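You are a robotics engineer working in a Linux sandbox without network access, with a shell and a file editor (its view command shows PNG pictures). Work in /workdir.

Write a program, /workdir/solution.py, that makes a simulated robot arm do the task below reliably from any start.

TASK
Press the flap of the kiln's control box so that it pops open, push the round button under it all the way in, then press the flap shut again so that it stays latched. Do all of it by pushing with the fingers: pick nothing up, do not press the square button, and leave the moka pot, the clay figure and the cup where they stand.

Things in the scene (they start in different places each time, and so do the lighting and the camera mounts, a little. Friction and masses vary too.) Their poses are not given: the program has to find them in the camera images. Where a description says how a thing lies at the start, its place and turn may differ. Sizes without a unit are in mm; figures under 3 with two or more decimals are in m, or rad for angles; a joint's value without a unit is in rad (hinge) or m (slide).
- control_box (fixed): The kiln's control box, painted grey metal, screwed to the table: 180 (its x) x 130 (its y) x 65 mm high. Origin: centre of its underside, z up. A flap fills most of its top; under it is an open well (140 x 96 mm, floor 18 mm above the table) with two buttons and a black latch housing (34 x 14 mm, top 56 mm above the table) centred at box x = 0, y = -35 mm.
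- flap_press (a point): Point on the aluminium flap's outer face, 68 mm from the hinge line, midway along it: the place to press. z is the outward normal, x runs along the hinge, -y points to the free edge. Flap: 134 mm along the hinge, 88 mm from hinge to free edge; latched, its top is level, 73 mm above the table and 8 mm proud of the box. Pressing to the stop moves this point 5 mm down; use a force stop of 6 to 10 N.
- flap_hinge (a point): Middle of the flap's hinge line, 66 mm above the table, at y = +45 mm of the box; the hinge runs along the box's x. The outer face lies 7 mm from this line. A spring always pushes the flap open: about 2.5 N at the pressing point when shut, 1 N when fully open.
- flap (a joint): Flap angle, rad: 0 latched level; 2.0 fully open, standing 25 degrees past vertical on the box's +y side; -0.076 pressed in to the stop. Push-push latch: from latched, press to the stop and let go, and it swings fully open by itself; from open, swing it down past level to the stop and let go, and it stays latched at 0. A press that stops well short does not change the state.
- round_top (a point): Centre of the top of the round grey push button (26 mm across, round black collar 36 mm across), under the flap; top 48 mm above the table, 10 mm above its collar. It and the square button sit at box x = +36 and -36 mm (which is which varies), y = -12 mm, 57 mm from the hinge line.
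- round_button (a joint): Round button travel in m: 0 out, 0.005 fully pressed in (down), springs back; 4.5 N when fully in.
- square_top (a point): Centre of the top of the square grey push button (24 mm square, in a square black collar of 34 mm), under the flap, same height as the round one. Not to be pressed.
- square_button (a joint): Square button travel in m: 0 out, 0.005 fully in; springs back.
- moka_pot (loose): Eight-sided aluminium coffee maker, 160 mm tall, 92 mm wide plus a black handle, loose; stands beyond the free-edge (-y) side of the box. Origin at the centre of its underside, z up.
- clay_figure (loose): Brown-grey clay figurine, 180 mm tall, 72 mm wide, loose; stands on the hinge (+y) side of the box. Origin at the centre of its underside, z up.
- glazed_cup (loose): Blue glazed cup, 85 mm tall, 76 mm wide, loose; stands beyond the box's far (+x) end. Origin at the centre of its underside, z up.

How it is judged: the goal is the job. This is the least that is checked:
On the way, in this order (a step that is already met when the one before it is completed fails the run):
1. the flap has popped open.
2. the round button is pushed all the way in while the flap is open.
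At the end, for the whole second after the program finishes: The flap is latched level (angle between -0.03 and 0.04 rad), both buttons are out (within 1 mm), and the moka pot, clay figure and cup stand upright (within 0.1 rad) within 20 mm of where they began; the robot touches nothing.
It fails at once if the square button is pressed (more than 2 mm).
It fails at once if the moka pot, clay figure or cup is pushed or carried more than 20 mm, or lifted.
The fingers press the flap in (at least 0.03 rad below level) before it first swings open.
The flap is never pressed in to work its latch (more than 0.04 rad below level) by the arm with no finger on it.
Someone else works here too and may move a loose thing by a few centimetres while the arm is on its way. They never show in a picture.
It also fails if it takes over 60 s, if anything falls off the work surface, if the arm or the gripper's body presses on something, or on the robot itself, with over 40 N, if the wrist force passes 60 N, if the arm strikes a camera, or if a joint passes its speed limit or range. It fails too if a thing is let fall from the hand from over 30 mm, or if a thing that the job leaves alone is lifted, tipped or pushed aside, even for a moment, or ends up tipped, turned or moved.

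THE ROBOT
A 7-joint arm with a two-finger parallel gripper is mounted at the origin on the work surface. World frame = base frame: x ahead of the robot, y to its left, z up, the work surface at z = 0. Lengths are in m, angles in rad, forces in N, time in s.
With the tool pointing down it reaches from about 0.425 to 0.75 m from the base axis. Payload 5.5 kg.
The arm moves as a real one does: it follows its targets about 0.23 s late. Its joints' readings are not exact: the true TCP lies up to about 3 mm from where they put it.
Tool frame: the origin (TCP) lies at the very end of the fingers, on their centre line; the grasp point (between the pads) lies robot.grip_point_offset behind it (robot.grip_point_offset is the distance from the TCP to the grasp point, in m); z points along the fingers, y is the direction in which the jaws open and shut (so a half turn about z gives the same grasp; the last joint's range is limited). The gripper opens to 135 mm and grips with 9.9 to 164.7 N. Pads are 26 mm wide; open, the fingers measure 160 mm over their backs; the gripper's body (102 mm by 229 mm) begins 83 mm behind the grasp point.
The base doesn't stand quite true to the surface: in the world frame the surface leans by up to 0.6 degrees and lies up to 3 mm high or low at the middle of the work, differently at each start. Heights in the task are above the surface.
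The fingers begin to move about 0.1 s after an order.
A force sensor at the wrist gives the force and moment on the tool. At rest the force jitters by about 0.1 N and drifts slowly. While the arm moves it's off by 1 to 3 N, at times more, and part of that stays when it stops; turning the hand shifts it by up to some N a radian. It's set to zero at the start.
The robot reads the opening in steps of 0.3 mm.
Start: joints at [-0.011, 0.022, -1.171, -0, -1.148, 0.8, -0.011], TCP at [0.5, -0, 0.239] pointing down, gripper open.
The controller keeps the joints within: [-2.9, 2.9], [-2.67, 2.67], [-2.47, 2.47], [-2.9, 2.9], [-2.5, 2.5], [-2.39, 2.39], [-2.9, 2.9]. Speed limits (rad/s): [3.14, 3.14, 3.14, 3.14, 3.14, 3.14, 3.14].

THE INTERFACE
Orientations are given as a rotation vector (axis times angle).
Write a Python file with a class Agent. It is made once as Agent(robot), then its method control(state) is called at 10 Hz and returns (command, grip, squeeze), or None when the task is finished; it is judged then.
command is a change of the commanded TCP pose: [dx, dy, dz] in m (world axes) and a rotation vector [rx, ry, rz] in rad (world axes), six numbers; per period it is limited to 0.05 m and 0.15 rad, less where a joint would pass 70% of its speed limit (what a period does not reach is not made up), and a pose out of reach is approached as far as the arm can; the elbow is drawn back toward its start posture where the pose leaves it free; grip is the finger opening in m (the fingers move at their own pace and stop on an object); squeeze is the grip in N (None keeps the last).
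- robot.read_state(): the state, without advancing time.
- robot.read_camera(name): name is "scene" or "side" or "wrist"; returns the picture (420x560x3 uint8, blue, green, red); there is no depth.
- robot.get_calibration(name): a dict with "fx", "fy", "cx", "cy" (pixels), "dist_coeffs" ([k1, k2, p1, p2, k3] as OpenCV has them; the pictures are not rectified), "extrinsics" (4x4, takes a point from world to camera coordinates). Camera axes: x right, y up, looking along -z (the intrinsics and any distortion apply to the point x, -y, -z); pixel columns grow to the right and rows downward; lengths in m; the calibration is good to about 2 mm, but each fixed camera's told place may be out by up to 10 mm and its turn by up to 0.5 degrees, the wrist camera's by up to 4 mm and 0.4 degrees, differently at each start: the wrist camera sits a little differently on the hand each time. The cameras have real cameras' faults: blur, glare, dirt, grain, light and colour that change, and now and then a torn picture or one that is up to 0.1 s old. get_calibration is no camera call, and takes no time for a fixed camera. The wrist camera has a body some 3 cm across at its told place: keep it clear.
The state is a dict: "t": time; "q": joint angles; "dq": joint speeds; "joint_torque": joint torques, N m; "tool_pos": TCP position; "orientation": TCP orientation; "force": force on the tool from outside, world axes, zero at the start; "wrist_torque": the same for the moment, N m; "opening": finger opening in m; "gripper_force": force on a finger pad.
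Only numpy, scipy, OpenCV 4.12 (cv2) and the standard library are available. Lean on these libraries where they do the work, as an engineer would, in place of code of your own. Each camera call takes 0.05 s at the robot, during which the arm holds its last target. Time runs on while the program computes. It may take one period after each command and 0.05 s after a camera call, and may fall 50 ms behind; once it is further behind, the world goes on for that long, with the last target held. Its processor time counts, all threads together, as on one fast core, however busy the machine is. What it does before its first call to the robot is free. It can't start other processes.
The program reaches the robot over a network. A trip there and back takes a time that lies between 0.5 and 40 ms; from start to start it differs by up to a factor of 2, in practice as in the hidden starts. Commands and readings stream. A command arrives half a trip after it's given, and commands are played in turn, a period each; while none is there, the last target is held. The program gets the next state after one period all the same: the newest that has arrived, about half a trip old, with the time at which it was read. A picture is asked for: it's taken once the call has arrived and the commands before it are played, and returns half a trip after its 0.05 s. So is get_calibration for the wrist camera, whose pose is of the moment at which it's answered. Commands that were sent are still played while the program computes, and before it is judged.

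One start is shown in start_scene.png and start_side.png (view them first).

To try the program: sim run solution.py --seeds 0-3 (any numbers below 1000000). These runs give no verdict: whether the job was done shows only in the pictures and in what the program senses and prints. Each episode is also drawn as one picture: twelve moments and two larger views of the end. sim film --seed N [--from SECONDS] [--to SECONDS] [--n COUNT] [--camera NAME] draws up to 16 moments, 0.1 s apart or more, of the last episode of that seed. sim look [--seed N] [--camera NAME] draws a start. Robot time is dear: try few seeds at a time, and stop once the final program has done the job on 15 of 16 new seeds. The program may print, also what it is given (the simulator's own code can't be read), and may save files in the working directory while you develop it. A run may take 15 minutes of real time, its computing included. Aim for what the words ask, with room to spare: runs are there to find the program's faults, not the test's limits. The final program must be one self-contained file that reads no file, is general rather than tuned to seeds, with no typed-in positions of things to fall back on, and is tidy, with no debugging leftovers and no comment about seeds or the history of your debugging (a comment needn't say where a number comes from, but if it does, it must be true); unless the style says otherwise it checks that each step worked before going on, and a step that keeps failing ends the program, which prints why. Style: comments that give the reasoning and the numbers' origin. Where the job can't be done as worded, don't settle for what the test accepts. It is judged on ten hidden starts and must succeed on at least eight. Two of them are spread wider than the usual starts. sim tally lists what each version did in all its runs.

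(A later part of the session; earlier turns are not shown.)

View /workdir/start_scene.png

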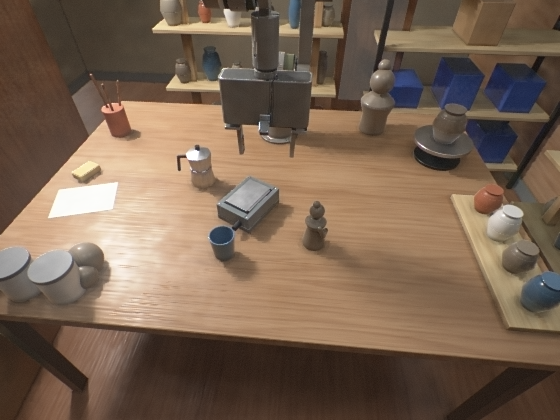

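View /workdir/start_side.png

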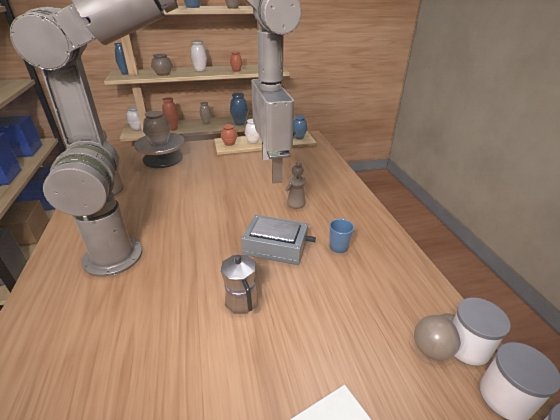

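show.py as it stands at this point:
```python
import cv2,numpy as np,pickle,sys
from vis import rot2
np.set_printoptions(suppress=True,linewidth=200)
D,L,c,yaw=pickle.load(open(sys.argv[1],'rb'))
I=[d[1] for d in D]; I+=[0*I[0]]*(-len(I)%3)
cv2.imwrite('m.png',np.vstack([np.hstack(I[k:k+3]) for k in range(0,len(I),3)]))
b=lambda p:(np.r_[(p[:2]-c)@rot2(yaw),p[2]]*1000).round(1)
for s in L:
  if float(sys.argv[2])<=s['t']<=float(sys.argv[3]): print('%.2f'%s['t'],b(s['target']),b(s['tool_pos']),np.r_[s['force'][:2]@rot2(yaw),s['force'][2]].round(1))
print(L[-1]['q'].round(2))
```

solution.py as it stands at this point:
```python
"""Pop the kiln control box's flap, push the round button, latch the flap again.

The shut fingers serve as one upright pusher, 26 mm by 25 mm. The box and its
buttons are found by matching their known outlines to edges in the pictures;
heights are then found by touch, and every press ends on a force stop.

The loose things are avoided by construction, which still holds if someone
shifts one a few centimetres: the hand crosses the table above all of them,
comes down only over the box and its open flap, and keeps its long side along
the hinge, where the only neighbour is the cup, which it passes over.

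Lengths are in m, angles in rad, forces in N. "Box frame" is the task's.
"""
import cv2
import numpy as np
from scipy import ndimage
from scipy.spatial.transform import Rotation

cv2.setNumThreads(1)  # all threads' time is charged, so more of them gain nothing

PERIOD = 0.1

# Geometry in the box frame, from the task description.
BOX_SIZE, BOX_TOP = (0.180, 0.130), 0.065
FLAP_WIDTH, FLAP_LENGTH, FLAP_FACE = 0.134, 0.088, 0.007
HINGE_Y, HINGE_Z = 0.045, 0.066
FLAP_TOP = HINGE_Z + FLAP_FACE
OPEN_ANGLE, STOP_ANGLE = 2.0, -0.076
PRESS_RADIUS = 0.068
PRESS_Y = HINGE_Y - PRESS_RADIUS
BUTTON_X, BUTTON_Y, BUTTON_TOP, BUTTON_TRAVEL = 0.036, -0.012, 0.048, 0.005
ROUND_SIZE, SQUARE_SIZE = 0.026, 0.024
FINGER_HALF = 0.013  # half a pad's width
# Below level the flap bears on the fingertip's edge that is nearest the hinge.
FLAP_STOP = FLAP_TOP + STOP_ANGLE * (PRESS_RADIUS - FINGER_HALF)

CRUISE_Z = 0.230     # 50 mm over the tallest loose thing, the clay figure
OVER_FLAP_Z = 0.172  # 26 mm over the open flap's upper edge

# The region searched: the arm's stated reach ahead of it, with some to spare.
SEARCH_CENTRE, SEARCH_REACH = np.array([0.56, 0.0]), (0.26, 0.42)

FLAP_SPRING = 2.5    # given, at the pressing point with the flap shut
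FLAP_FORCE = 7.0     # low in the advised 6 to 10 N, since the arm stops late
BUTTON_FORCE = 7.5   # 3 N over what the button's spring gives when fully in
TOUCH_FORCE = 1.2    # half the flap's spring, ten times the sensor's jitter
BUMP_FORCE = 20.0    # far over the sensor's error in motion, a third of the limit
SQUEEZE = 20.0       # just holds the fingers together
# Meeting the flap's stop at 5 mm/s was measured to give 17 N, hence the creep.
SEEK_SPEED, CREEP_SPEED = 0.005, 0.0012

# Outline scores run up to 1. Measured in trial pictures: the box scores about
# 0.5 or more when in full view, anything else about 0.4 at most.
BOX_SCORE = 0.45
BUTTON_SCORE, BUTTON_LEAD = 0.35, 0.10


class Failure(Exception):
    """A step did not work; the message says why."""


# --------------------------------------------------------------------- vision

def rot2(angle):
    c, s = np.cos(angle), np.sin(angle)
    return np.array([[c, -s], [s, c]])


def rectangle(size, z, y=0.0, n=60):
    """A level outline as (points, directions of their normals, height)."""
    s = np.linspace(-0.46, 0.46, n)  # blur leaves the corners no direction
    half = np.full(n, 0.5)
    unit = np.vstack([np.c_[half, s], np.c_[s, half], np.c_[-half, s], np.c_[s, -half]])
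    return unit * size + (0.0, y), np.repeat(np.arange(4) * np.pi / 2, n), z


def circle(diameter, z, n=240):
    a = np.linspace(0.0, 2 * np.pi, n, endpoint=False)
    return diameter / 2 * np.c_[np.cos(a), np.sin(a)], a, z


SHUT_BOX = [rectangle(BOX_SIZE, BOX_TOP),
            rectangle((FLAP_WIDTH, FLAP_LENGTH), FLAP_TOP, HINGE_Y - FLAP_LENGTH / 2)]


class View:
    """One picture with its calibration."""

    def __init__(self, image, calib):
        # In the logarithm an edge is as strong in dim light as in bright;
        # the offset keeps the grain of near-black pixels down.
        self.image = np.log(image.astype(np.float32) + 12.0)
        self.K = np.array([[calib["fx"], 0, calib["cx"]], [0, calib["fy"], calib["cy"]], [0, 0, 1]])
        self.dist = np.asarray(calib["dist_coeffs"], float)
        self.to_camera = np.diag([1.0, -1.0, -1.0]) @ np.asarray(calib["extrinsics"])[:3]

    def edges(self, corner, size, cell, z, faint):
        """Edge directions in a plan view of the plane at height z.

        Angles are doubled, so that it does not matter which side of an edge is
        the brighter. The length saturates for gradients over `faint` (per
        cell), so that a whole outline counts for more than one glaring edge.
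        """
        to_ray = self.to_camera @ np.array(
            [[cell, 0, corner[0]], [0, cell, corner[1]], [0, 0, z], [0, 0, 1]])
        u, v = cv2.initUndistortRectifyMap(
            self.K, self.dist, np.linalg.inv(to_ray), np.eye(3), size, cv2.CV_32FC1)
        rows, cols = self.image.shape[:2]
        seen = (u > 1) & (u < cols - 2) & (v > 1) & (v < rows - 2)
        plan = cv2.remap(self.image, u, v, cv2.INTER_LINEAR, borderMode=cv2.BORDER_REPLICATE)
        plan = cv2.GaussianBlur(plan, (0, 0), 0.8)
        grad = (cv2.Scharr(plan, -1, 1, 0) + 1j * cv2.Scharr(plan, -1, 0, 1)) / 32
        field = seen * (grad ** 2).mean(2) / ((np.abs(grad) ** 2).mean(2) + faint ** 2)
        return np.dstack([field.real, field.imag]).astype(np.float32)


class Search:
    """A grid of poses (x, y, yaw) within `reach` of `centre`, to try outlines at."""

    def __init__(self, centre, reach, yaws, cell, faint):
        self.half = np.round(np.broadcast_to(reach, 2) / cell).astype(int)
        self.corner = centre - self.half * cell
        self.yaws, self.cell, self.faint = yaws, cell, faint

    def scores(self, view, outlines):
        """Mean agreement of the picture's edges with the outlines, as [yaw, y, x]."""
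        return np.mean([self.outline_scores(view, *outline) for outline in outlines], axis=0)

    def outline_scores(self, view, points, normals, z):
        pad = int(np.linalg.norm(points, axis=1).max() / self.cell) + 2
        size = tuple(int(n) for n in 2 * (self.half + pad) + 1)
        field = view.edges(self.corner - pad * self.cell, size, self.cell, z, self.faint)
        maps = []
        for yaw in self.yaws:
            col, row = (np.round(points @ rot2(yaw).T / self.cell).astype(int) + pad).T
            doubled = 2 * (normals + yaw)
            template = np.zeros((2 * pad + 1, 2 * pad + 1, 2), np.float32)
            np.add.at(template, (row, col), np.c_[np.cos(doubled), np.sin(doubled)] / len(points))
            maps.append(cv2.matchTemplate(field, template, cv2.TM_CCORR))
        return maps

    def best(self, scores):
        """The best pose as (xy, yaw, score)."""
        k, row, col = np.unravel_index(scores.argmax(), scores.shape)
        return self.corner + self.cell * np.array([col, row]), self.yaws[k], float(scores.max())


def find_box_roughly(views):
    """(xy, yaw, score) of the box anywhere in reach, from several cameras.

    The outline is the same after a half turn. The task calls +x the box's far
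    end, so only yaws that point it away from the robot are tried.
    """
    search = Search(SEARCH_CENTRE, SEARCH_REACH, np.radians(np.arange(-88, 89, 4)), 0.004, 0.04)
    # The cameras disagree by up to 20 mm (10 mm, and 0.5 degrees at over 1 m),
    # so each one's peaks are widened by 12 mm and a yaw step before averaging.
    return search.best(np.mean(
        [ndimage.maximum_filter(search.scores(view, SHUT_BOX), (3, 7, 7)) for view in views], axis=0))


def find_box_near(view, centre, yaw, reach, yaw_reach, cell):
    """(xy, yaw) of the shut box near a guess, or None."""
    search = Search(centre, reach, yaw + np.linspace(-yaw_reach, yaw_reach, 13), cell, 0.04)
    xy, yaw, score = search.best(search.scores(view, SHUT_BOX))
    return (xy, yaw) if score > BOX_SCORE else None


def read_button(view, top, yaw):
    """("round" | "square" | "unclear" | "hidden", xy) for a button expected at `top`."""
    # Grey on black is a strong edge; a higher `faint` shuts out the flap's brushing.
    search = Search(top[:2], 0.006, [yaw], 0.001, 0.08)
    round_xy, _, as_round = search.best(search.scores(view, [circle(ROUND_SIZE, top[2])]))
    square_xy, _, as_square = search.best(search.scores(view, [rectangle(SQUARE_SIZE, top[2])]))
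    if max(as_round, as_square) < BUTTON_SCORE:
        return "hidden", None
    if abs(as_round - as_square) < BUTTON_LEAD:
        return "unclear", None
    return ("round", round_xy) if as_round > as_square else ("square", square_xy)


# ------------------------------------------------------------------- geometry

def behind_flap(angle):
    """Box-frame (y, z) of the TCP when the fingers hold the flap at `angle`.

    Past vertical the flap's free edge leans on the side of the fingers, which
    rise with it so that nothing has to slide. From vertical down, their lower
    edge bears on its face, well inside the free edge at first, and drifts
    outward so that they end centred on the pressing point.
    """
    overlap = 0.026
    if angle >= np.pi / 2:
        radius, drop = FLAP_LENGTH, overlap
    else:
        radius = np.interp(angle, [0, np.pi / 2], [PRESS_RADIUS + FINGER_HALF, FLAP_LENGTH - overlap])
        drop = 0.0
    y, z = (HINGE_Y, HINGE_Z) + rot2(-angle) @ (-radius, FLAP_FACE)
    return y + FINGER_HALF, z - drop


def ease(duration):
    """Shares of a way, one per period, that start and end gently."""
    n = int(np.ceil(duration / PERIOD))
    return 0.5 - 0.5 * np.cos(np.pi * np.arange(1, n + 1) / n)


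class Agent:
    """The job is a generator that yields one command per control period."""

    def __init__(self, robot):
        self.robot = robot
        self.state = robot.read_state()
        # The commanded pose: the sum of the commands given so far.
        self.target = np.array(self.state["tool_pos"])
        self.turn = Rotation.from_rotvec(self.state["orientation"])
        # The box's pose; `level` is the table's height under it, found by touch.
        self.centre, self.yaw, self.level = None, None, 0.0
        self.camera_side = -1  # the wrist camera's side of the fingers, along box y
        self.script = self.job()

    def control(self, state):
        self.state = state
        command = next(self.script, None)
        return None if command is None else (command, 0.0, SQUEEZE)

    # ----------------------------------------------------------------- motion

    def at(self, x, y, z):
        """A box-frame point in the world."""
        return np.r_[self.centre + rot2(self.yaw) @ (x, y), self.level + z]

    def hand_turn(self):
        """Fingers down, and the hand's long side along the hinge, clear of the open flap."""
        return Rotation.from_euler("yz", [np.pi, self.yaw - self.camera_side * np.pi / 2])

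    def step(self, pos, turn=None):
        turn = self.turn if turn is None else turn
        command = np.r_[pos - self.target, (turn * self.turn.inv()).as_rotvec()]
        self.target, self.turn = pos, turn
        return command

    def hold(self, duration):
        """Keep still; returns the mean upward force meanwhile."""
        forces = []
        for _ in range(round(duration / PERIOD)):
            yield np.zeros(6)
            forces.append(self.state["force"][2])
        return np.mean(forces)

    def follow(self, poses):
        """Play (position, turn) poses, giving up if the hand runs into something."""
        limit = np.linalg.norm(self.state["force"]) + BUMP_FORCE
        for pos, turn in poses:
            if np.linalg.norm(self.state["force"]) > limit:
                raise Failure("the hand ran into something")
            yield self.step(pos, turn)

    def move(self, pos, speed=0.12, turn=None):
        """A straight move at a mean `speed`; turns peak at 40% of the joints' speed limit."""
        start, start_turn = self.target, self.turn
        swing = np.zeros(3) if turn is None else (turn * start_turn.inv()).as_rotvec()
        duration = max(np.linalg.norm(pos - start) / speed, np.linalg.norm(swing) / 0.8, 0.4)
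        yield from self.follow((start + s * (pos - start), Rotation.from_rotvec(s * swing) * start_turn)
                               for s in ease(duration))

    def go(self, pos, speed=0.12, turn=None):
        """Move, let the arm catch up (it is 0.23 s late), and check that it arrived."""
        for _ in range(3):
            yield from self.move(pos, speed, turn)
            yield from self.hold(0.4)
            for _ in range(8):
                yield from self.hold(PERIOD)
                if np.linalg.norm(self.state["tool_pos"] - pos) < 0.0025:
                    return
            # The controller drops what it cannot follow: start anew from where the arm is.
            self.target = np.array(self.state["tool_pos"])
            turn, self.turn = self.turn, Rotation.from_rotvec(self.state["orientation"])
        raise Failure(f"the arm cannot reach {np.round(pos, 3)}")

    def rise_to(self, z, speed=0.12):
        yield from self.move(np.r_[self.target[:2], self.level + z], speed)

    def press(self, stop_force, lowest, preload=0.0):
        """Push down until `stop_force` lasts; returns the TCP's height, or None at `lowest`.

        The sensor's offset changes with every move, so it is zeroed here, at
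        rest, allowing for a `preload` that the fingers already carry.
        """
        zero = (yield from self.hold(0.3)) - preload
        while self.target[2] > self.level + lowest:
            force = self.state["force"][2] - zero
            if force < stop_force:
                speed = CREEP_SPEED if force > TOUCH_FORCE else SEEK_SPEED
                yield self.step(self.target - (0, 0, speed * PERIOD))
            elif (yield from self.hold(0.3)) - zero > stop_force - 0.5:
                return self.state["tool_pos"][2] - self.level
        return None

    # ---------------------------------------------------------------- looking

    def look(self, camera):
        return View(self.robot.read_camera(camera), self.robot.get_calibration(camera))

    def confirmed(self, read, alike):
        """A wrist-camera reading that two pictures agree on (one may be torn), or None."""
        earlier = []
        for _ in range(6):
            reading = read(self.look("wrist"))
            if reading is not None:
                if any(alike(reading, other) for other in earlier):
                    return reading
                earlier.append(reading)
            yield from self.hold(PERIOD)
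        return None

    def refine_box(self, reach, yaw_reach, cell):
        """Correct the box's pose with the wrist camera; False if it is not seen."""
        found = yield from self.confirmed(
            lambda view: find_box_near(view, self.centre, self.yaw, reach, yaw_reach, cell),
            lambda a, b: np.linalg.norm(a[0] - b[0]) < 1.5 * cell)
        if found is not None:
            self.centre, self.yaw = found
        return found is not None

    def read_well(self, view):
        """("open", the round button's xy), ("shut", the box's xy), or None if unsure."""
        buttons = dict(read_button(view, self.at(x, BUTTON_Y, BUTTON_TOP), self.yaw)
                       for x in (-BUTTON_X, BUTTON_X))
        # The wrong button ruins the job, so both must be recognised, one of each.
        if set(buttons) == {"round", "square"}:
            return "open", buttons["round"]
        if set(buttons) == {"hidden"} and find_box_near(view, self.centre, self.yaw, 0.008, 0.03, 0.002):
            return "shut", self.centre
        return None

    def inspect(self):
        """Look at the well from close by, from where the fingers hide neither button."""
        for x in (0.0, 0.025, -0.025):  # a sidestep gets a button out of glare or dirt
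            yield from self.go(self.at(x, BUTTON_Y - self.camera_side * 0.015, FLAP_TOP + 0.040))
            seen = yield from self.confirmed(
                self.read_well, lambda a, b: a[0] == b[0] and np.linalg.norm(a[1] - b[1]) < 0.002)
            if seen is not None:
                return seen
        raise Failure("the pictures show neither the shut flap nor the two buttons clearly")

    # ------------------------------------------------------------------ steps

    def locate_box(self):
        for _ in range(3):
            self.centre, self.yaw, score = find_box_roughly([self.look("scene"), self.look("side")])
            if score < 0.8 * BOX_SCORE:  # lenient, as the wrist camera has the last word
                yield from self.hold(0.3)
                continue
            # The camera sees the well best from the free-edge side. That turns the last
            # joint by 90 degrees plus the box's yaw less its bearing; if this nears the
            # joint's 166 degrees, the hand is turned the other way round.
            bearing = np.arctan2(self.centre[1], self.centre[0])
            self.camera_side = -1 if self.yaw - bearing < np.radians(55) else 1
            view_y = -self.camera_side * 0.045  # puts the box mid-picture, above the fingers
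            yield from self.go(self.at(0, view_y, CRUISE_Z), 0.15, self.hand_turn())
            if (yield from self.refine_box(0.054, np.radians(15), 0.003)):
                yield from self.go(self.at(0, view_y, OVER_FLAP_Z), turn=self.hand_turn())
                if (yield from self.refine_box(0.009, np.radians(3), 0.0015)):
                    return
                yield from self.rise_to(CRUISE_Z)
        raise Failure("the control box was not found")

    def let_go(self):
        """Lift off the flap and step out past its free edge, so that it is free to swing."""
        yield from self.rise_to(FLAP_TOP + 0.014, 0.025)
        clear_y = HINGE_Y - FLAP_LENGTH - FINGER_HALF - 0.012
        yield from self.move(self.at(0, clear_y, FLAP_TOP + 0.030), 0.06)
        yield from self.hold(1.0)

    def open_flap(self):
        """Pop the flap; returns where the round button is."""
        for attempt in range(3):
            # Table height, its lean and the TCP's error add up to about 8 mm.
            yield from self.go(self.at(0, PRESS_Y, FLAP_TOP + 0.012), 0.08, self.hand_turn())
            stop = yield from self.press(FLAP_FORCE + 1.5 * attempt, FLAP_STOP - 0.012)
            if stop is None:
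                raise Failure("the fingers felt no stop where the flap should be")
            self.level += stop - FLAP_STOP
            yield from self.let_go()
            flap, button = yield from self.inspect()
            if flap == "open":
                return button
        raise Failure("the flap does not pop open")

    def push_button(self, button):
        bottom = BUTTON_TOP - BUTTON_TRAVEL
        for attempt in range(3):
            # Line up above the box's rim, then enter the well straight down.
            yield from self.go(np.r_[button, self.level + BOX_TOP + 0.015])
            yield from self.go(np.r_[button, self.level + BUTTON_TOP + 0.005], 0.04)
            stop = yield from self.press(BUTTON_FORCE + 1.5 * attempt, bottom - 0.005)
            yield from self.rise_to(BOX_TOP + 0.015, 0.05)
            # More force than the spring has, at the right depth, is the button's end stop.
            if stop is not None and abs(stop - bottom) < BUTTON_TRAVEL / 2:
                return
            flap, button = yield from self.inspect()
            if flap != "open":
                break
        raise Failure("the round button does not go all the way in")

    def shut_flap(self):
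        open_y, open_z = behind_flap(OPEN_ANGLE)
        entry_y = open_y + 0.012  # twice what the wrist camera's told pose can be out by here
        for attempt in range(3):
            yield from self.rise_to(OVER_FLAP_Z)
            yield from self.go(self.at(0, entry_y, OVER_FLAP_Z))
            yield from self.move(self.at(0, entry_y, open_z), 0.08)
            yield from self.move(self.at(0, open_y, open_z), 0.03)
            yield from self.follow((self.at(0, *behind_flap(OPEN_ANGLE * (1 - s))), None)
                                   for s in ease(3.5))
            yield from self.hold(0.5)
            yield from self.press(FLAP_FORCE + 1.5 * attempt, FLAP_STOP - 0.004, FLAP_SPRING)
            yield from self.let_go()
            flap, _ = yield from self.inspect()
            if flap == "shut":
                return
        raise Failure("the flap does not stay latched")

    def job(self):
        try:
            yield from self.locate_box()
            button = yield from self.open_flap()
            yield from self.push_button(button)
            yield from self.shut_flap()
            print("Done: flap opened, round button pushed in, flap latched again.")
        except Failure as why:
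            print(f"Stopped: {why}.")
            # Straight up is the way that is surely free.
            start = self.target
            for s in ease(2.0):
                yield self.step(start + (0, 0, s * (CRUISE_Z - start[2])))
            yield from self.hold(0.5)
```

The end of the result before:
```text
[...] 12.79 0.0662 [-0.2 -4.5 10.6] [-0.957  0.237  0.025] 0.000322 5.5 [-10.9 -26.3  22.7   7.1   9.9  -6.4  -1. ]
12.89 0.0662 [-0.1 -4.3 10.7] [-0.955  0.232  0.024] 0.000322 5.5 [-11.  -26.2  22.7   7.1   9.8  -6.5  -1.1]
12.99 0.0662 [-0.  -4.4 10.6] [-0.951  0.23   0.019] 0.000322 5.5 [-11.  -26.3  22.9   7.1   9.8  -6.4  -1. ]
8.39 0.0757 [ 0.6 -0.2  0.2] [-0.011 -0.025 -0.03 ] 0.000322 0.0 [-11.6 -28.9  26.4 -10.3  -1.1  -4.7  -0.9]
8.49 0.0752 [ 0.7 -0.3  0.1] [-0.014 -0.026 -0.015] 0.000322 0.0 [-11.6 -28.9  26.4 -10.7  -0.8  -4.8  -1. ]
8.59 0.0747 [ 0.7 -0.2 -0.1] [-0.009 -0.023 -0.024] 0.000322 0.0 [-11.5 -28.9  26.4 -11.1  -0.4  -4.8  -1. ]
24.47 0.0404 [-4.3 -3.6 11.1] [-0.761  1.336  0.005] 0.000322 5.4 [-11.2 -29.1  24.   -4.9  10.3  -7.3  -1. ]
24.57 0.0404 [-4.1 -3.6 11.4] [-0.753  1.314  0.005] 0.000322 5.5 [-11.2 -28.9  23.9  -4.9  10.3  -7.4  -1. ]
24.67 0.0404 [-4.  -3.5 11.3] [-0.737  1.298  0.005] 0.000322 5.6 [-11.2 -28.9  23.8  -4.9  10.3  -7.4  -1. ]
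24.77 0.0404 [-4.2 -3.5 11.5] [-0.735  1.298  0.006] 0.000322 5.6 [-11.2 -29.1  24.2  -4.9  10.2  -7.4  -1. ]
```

```bash
cd /workdir; python3 - <<'E'
s=open('solution.py').read()
a=s.index('    def press(self'); b=s.index('    # ---------------------------------------------------------------- looking')
s=s[:a]+'''    def press(self, stop_force, stop, doubt, travel=None, preload=0.0):
        """Push down until `stop_force` lasts; returns the TCP's height there, or None.

        The end stop is expected at height `stop`, give or take `doubt`, or else
        `travel` below the first touch. The last millimetre or so is crept. The
        sensor's offset changes with every move, so it is zeroed here, at rest,
        allowing for a `preload` that the fingers already carry.
        """
        zero = (yield from self.hold(0.3)) - preload
        lowest = self.level + stop - doubt
        creep_below = self.level + stop if travel is None else None
        while self.target[2] > lowest:
            force = self.state["force"][2] - zero
            if creep_below is None and force > TOUCH_FORCE:
                creep_below = self.state["tool_pos"][2] - travel
            if force < stop_force:
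                near = creep_below is not None and self.target[2] < creep_below + 0.0007
                yield self.step(self.target - (0, 0, (CREEP_SPEED if near else SEEK_SPEED) * PERIOD))
            elif (yield from self.hold(0.3)) - zero > stop_force - 0.5:
                return self.state["tool_pos"][2] - self.level
        return None

    def swing_down(self):
        """Swing the open flap down to level; if it sticks, ease off and try again."""
        zero = np.array(self.state["force"])
        angle, rate, snags = OPEN_ANGLE, 0.0, 0
        while self.state["tool_pos"][2] > self.level + FLAP_TOP + 0.002:
            if np.linalg.norm(self.state["force"] - zero) > SNAG_FORCE:
                snags += 1
                print(f"The flap stuck on its way down, at {self.state['t']:.1f} s; easing off.")
                # In one step, as the arm has yet to play 0.23 s of pushing.
                angle, rate = min(angle + 0.3, OPEN_ANGLE), 0.0
                yield self.step(self.at(0, *behind_flap(angle)))
                yield from self.hold(0.7)
                if snags == 4:
                    raise Failure("the flap keeps sticking on its way down")
            rate = min(rate + 0.1, np.interp(angle, [0.2, 0.5], [0.15, 0.5]))
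            angle = max(angle - rate * PERIOD, 0.0)
            yield self.step(self.at(0, *behind_flap(angle)))

'''+s[b:]
s=s.replace("FLAP_STOP - 0.012)","FLAP_STOP, 0.012, FLAP_TOP - FLAP_STOP)").replace("bottom - 0.005)","bottom, 0.005)").replace("FLAP_STOP - 0.004, FLAP_SPRING)","FLAP_STOP, 0.004, preload=FLAP_SPRING)")
s=s.replace('''            yield from self.follow((self.at(0, *behind_flap(OPEN_ANGLE * (1 - s))), None)
                                   for s in ease(3.5))
            yield from self.hold(0.5)
''','''            yield from self.swing_down()
''')
s=s.replace("BUMP_FORCE = 20.0 ","SNAG_FORCE = 7.0     # over the flap's spring plus the sensor's 3 N error in motion\nBUMP_FORCE = 20.0 ")
s=s.replace("BUTTON_TOP + 0.005], 0.04","BUTTON_TOP + 0.003], 0.04").replace("yield from self.hold(1.0)","yield from self.hold(0.8)")
open('solution.py','w').write(s)
E
cat solution.py logwrap.txt > dev.py; sim run dev.py --seeds 13-13;python3 show.py data/run_86104650.pkl 25 45
```

```text
seed 13: ran (42.11 s, 0.64 s of it while the program computed)
  peaks (forces smoothed over 0.04 s; joint_speed as a share of its limit): {'wrist_N': 17.94, 'joint_speed': 0.31}
  printed:
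    The flap stuck on its way down, at 30.5 s; easing off.
    The flap stuck on its way down, at 32.8 s; easing off.
    The flap stuck on its way down, at 35.2 s; easing off.
    The flap stuck on its way down, at 37.5 s; easing off.
    Stopped: the flap keeps sticking on its way down.
    data/run_86104650.pkl
seed 13 drawn, picture: /workdir/pics/film_5_13.png
1 run
25.09 [  0.  113.  117.2] [  0.5 113.8 137.5] [ 0.3 -0.  -0.2]
25.19 [  0.  113.  114.5] [  0.9 114.1 128.6] [ 1.  -0.6  0.4]
25.29 [  0.  111.8 114.5] [  0.4 113.7 121.7] [ 0.8 -0.  -0.3]
25.39 [ -0.  108.8 114.5] [  0.1 113.4 117.9] [ 0.7 -0.4 -0.7]
25.49 [  0.  105.1 114.5] [ -0.5 112.9 116.3] [ 1.  -0.4 -0.2]
25.59 [ -0.  102.1 114.5] [ -1.7 111.8 115.7] [ 0.3  0.1 -0.3]
25.69 [ -0.  101.  114.5] [ -2.  109.1 115.4] [ 0.7 -0.3 -0.4]
25.79 [  0.  100.2 114.9] [ -1.4 105.9 115.3] [ 0.7 -0.3  0.2]
25.89 [ -0.   98.7 115.8] [ -0.7 103.5 115.4] [ 0.7 -0.5  0.1]
25.99 [ -0.   96.3 117. ] [ -0.4 101.8 115.8] [-0.6  1.6  0.9]
26.09 [ -0.   93.1 118.4] [ -0.2  99.9 116.5] [-0.6  1.5  1.3]
26.19 [ -0.   89.  120.1] [ -0.   97.5 117.5] [-0.4  1.6  1.2]
26.29 [ -0.   84.8 121.5] [  0.1  94.3 118.8] [-0.2  1.5  1.5]
26.39 [  0.   80.6 122.8] [  0.1  90.5 120.2] [-0.6  1.5  1.7]
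26.49 [  0.   76.3 123.8] [  0.1  86.5 121.6] [0.  1.8 1.1]
26.59 [  0.   71.9 124.6] [  0.1  82.3 122.8] [-0.2  1.8  0.9]
26.69 [ -0.   67.6 125.2] [  0.1  78.  123.8] [-0.1  1.1  0.5]
26.79 [ -0.   63.7 125.8] [  0.1  73.7 124.6] [-0.   0.8  0.5]
26.89 [ -0.   60.5 126.6] [  0.1  69.4 125.3] [-0.3  1.3 -0.5]
26.99 [ -0.   57.3 127.3] [  0.4  65.1 125.9] [ 0.   1.  -1.3]
27.09 [  0.   54.  127.7] [  0.6  61.8 126.7] [ 0.3  1.4 -0.8]
27.19 [ -0.   50.7 128. ] [  0.7  58.5 127.4] [ 0.2  1.7 -1. ]
27.29 [ -0.   47.3 128.2] [  0.7  55.1 128. ] [ 1.2  1.5 -1.3]
27.39 [  0.   43.9 128.1] [  0.6  51.8 128.4] [ 0.6  1.6 -1.1]
27.49 [  0.   40.4 127.9] [  0.6  48.4 128.6] [ 1.   1.5 -1. ]
27.59 [  0.   37.  127.5] [  0.6  45.  128.6] [ 0.8  1.1 -1. ]
27.69 [ -0.   33.5 126.9] [  0.6  41.5 128.5] [ 1.1  1.5 -1.1]
27.79 [  0.   30.1 126.1] [  0.6  38.1 128.1] [ 0.6  1.5 -0.8]
27.89 [ -0.   26.7 125.2] [  0.6  34.7 127.6] [ 0.9  2.1 -0.7]
27.99 [  0.   23.3 124. ] [  0.6  31.2 126.9] [ 0.5  1.6 -0.1]
28.09 [ -0.   19.9 122.7] [  0.6  27.8 126. ] [ 0.6  1.9 -1.2]
28.19 [ -0.   16.6 121.2] [  0.6  24.4 124.9] [ 0.5  1.  -0.7]
28.29 [ -0.   13.3 119.5] [  0.6  21.  123.6] [ 0.7  1.7 -0.1]
28.39 [ -0.   10.1 117.6] [  0.6  17.7 122.2] [ 0.6  1.7 -0.3]
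28.49 [ -0.    7.  115.5] [  0.6  14.4 120.5] [ 0.8  2.1 -0.2]
28.59 [ -0.    4.  113.2] [  0.6  11.2 118.7] [0.7 1.9 0.4]
28.69 [  0.    1.1 110.8] [  0.6   8.1 116.7] [0.8 1.6 0.2]
28.79 [  0.   -1.7 108.2] [  0.6   5.  114.5] [ 0.8  1.7 -0.2]
28.89 [ -0.   -4.4 105.5] [  0.6   2.1 112.1] [0.6 1.8 0.5]
28.99 [  0.   -7.  102.6] [  0.5  -0.8 109.6] [0.6 2.  0.6]
29.09 [ 0.  -9.1 99.9] [  0.5  -3.5 106.9] [0.8 1.5 0.7]
29.19 [  0.  -11.   97.4] [  0.5  -6.1 104.2] [0.7 2.  0.9]
29.29 [  0.  -12.5  95.1] [  0.5  -8.3 101.5] [1.  1.5 0.4]
29.39 [  0.  -13.8  93.1] [  0.5 -10.3  99. ] [0.9 1.7 0.5]
29.49 [ -0.  -14.9  91.2] [  0.5 -11.9  96.6] [0.7 1.4 1. ]
29.59 [ -0.  -15.8  89.6] [  0.5 -13.3  94.5] [0.5 1.5 1.2]
29.69 [ -0.  -16.6  88.1] [  0.5 -14.5  92.6] [0.7 1.4 1.2]
29.79 [  0.  -17.2  86.7] [  0.5 -15.4  90.9] [0.2 1.7 1.6]
29.89 [ -0.  -17.8  85.5] [  0.5 -16.3  89.3] [0.7 2.  1.4]
29.99 [  0.  -18.3  84.4] [  0.5 -17.   87.9] [0.4 1.8 1.7]
30.09 [  0.  -18.8  83.3] [  0.5 -17.6  86.6] [0.7 1.7 1.2]
30.19 [  0.  -19.2  82.2] [  0.5 -18.2  85.4] [0.7 1.8 1.6]
30.29 [ -0.  -19.7  81.1] [  0.5 -18.7  84.3] [0.5 1.6 1.2]
30.39 [  0.  -20.1  79.9] [  0.5 -19.2  83.2] [0.7 1.8 1.5]
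30.49 [ -0.  -20.5  78.8] [  0.5 -19.3  82.7] [-2.7  4.2 10.1]
30.59 [-0.  -9.2 99.9] [  0.5 -19.4  82.4] [-4.2  4.9 14.6]
30.69 [-0.  -9.2 99.9] [  1.8 -18.7  84.6] [-0.2 -2.3 -1.4]
30.79 [-0.  -9.2 99.9] [  3.2 -15.7  94. ] [ 1.1 -0.4  1.6]
30.89 [-0.  -9.2 99.9] [  2.9 -13.2  98.9] [ 1.6 -0.7  1.5]
30.99 [-0.  -9.2 99.9] [  2.  -11.6 100.2] [ 1.8 -0.7  1.6]
31.09 [-0.  -9.2 99.9] [  1.3 -10.7 100.3] [ 2.1 -0.8  1.8]
31.19 [-0.  -9.2 99.9] [  0.8 -10.1 100.3] [ 1.9 -1.   1.7]
31.29 [-0.  -9.2 99.9] [  0.6  -9.7 100.3] [ 1.7 -0.9  1.7]
31.39 [ 0.  -9.6 99.2] [  0.5  -9.5 100.3] [ 1.4 -1.2  1.9]
31.49 [  0.  -10.6  98. ] [  0.4  -9.5 100.3] [ 1.7 -1.2  1.8]
31.59 [  0.  -11.9  96. ] [  0.5  -9.5 100.3] [ 1.7 -1.   1.9]
31.69 [  0.  -13.3  93.9] [  0.3  -9.3 100.3] [ 1.8 -1.1  1.9]
31.79 [  0.  -14.4  91.9] [-1.2 -9.6 98.4] [ 1.7 -0.6  1.8]
31.89 [  0.  -15.4  90.2] [ -1.7 -10.3  94.6] [ 0.7 -1.8  2.7]
31.99 [ -0.  -16.3  88.6] [ -1.8 -12.   90.9] [0.6 0.9 1.4]
32.09 [ -0.  -17.   87.3] [ -1.5 -13.5  88.9] [0.1 1.5 0.8]
32.19 [ -0.  -17.6  86. ] [ -1.  -14.8  88.2] [0.  1.2 1.2]
32.29 [ -0.  -18.1  84.9] [ -0.6 -15.9  87.5] [-0.   1.4  1.3]
32.39 [ -0.  -18.6  83.8] [ -0.2 -16.7  86.6] [0.  1.5 1.1]
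32.49 [ -0.  -19.1  82.6] [ -0.  -17.4  85.7] [0.1 1.4 1. ]
32.59 [ -0.  -19.5  81.5] [  0.1 -17.9  84.6] [0.1 1.7 1.5]
32.69 [  0.  -20.   80.4] [  0.1 -18.4  83.6] [0.  1.5 1.4]
32.79 [  0.  -20.4  79.2] [  0.1 -18.7  82.7] [-2.1  3.3  7.6]
32.89 [  0.   -8.9 100.2] [  0.1 -18.7  82.5] [-4.   4.  11.6]
32.99 [  0.   -8.9 100.2] [  1.5 -17.9  84.7] [-0.4 -2.1 -1.4]
33.09 [  0.   -8.9 100.2] [  2.9 -14.8  94.5] [0.8 0.8 1.9]
33.19 [  0.   -8.9 100.2] [  2.4 -12.2  99.4] [1.8 0.  2. ]
33.29 [  0.   -8.9 100.2] [  1.4 -10.7 100.6] [ 1.4 -0.6  1.7]
33.39 [  0.   -8.9 100.2] [  0.6  -9.8 100.7] [ 2.  -0.9  1.6]
33.49 [  0.   -8.9 100.2] [  0.1  -9.3 100.6] [ 1.8 -0.8  1.5]
33.59 [  0.   -8.9 100.2] [ -0.2  -9.  100.6] [ 1.7 -0.8  1.8]
33.69 [-0.  -9.4 99.6] [ -0.3  -8.8 100.6] [ 1.8 -0.7  1.5]
33.79 [  0.  -10.3  98.3] [ -0.3  -8.8 100.6] [ 1.8 -0.8  1.8]
33.89 [ -0.  -11.7  96.4] [ -0.3  -8.8 100.6] [ 2.  -0.8  1.8]
33.99 [  0.  -13.1  94.2] [ -0.3  -8.8 100.6] [ 1.8 -0.7  1.7]
34.09 [  0.  -14.3  92.3] [-1.8 -9.8 98.5] [ 2.1 -0.2  2.1]
34.19 [  0.  -15.3  90.5] [ -2.6 -10.6  94.6] [ 1.9 -1.3  2.6]
34.29 [ -0.  -16.1  88.9] [ -2.5 -12.3  90.9] [-0.1  0.5  1. ]
34.39 [  0.  -16.9  87.5] [ -1.8 -13.5  89.3] [-0.6  0.8  1.4]
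34.49 [  0.  -17.5  86.2] [ -0.8 -14.6  88.7] [-0.5  1.   1.6]
34.59 [  0.  -18.   85.1] [ -0.2 -15.6  87.9] [-0.2  1.   1.3]
34.69 [  0.  -18.5  84. ] [  0.2 -16.3  87. ] [-0.4  1.2  1.2]
34.79 [  0.  -19.   82.8] [  0.4 -17.   86. ] [-0.5  1.2  1.3]
34.89 [ -0.  -19.4  81.7] [  0.5 -17.5  84.9] [0.1 1.4 1.1]
34.99 [ -0.  -19.9  80.6] [  0.6 -18.   83.9] [0.2 1.4 1.4]
35.09 [ -0.  -20.3  79.4] [  0.6 -18.4  82.8] [-1.1  3.1  4.6]
35.19 [ -0.  -20.7  78.3] [  0.6 -18.5  82.5] [-3.5  4.2 11.7]
35.29 [-0.  -9.5 99.5] [  0.6 -18.5  82.3] [-5.5  4.9 16.1]
35.39 [-0.  -9.5 99.5] [  2.1 -17.7  84.4] [ 0.2 -1.3 -1.5]
35.49 [-0.  -9.5 99.5] [  3.6 -14.8  93.8] [0.8 0.3 1.6]
35.59 [-0.  -9.5 99.5] [  3.1 -12.4  98.6] [ 1.8 -0.1  2.1]
35.69 [-0.  -9.5 99.5] [  2.4 -11.3  99.9] [ 2.  -0.6  1.6]
35.79 [-0.  -9.5 99.5] [  1.7 -10.7 100. ] [ 2.  -0.5  1.7]
35.89 [-0.  -9.5 99.5] [  1.1 -10.2 100. ] [ 1.9 -0.7  1.9]
35.99 [-0.  -9.5 99.5] [  0.8  -9.9 100. ] [ 2.  -0.9  1.5]
36.09 [ 0.  -9.9 98.8] [  0.7  -9.7 100. ] [ 2.1 -0.8  1.6]
36.19 [  0.  -10.9  97.5] [ 0.6 -9.7 99.9] [ 1.9 -0.7  1.6]
36.29 [  0.  -12.2  95.6] [ 0.6 -9.7 99.9] [ 1.9 -0.8  1.6]
36.39 [ -0.  -13.5  93.5] [ 0.6 -9.7 99.9] [ 1.9 -0.7  1.6]
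36.49 [ -0.  -14.7  91.6] [ -0.9 -10.6  97.9] [2.5 0.4 1.7]
36.59 [ -0.  -15.6  89.9] [ -1.7 -11.5  94.1] [ 1.1 -1.   2.3]
36.69 [  0.  -16.4  88.4] [ -1.7 -13.   90.5] [-0.5  0.7  1.7]
36.79 [ -0.  -17.1  87. ] [ -1.3 -14.4  88.7] [-0.1  1.6  1. ]
36.89 [  0.  -17.7  85.8] [ -0.7 -15.7  88. ] [-0.1  1.4  1. ]
36.99 [ -0.  -18.2  84.7] [ -0.1 -16.7  87.3] [-0.7  1.4  1.1]
37.09 [ -0.  -18.7  83.6] [  0.2 -17.4  86.5] [-0.2  1.3  1.4]
37.19 [ -0.  -19.1  82.4] [  0.4 -18.1  85.5] [-0.3  1.3  1.2]
37.29 [  0.  -19.6  81.3] [  0.5 -18.6  84.5] [-0.2  1.3  1.4]
37.39 [  0.  -20.   80.2] [  0.5 -19.1  83.4] [0.1 1.3 1.2]
37.49 [ -0.  -20.5  79. ] [  0.5 -19.3  82.7] [-2.6  3.8  8.9]
37.59 [  0.  -9. 100.] [  0.5 -19.3  82.5] [-4.5  4.5 13.1]
37.69 [  0.  -9. 100.] [  1.9 -18.6  84.7] [-0.4 -1.8 -1.7]
37.79 [  0.  -9. 100.] [  3.3 -15.6  94.3] [0.9 0.4 2. ]
37.89 [  0.  -9. 100.] [  2.8 -13.1  99.2] [ 1.9 -0.6  2. ]
37.99 [  0.  -9. 100.] [  1.7 -11.6 100.4] [ 1.8 -0.2  1.6]
38.09 [  0.  -9. 100.] [  0.9 -10.7 100.5] [ 1.6 -0.8  1.8]
38.19 [  0.  -9. 100.] [  0.4 -10.2 100.4] [ 1.8 -0.8  1.5]
38.29 [  0.  -9. 100.] [  0.1  -9.9 100.4] [ 1.9 -0.7  1.4]
38.39 [  0.   -9.  100.8] [ -0.1  -9.7 100.4] [ 2.  -0.6  1.4]
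38.49 [  0.   -9.  103.2] [ -0.1  -9.6 100.6] [ 1.9 -0.3  1.3]
38.59 [  0.   -9.  107.1] [  0.   -9.3 101.5] [0.7 1.6 0.1]
38.69 [  0.   -9.  112.5] [  0.1  -9.2 103.4] [0.3 1.  0.7]
38.79 [  0.   -9.  119.1] [  0.4  -9.  106.5] [0.8 0.8 0.3]
38.89 [  0.   -9.  126.8] [  0.9  -8.7 111. ] [0.9 0.7 0.3]
38.99 [  0.   -9.  135.5] [  1.4  -8.3 116.7] [ 0.8  1.  -0.3]
39.09 [  0.   -9.  144.9] [  1.5  -8.2 123.6] [1.1 0.7 0.2]
39.19 [  0.   -9.  154.9] [  0.7  -8.8 131.3] [ 0.5  0.1 -0.1]
39.29 [  0.  -9. 165.] [  0.4  -9.  140.2] [ 1.  -0.  -0.3]
39.39 [  0.   -9.  175.2] [  0.4  -9.  149.9] [ 0.4 -0.1 -1. ]
39.49 [  0.   -9.  185.1] [  0.4  -9.  160.7] [ 0.1 -0.9 -0.1]
39.59 [  0.   -9.  194.5] [  0.6  -8.9 171.8] [ 0.8 -0.2 -0.9]
39.69 [  0.   -9.  203.2] [  0.6  -8.9 182.8] [0.3 0.2 0. ]
39.79 [  0.  -9. 211.] [  0.4  -9.  193.6] [ 0.4 -0.6  0.2]
39.89 [  0.   -9.  217.6] [ -0.4  -8.7 203.9] [0.3 0.5 0.1]
39.99 [  0.   -9.  222.9] [ -1.1  -9.1 211.9] [ 0.3 -0.3  0.3]
40.09 [  0.   -9.  226.8] [ -1.1  -9.1 217.3] [ 0.8 -0.  -0.2]
40.19 [  0.   -9.  229.2] [ -0.6  -8.8 222. ] [ 0.1  0.  -0.1]
40.29 [  0.  -9. 230.] [ -0.4  -8.7 225.6] [ 0.6 -0.3  0.6]
40.39 [  0.  -9. 230.] [ -0.2  -8.6 228.1] [ 0.6 -0.1 -0.2]
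40.49 [  0.  -9. 230.] [ -0.2  -8.5 229.4] [ 0.5 -0.4 -0.1]
40.59 [  0.  -9. 230.] [ -0.1  -8.5 230. ] [ 0.7 -0.4  0. ]
40.69 [  0.  -9. 230.] [ -0.1  -8.5 230.2] [ 0.8 -0.4 -0.1]
40.79 [  0.  -9. 230.] [ -0.   -8.4 230.3] [ 0.8 -0.5 -0.3]
[ 0.02  0.45 -0.74  0.   -0.91  1.03 -0.99]
```

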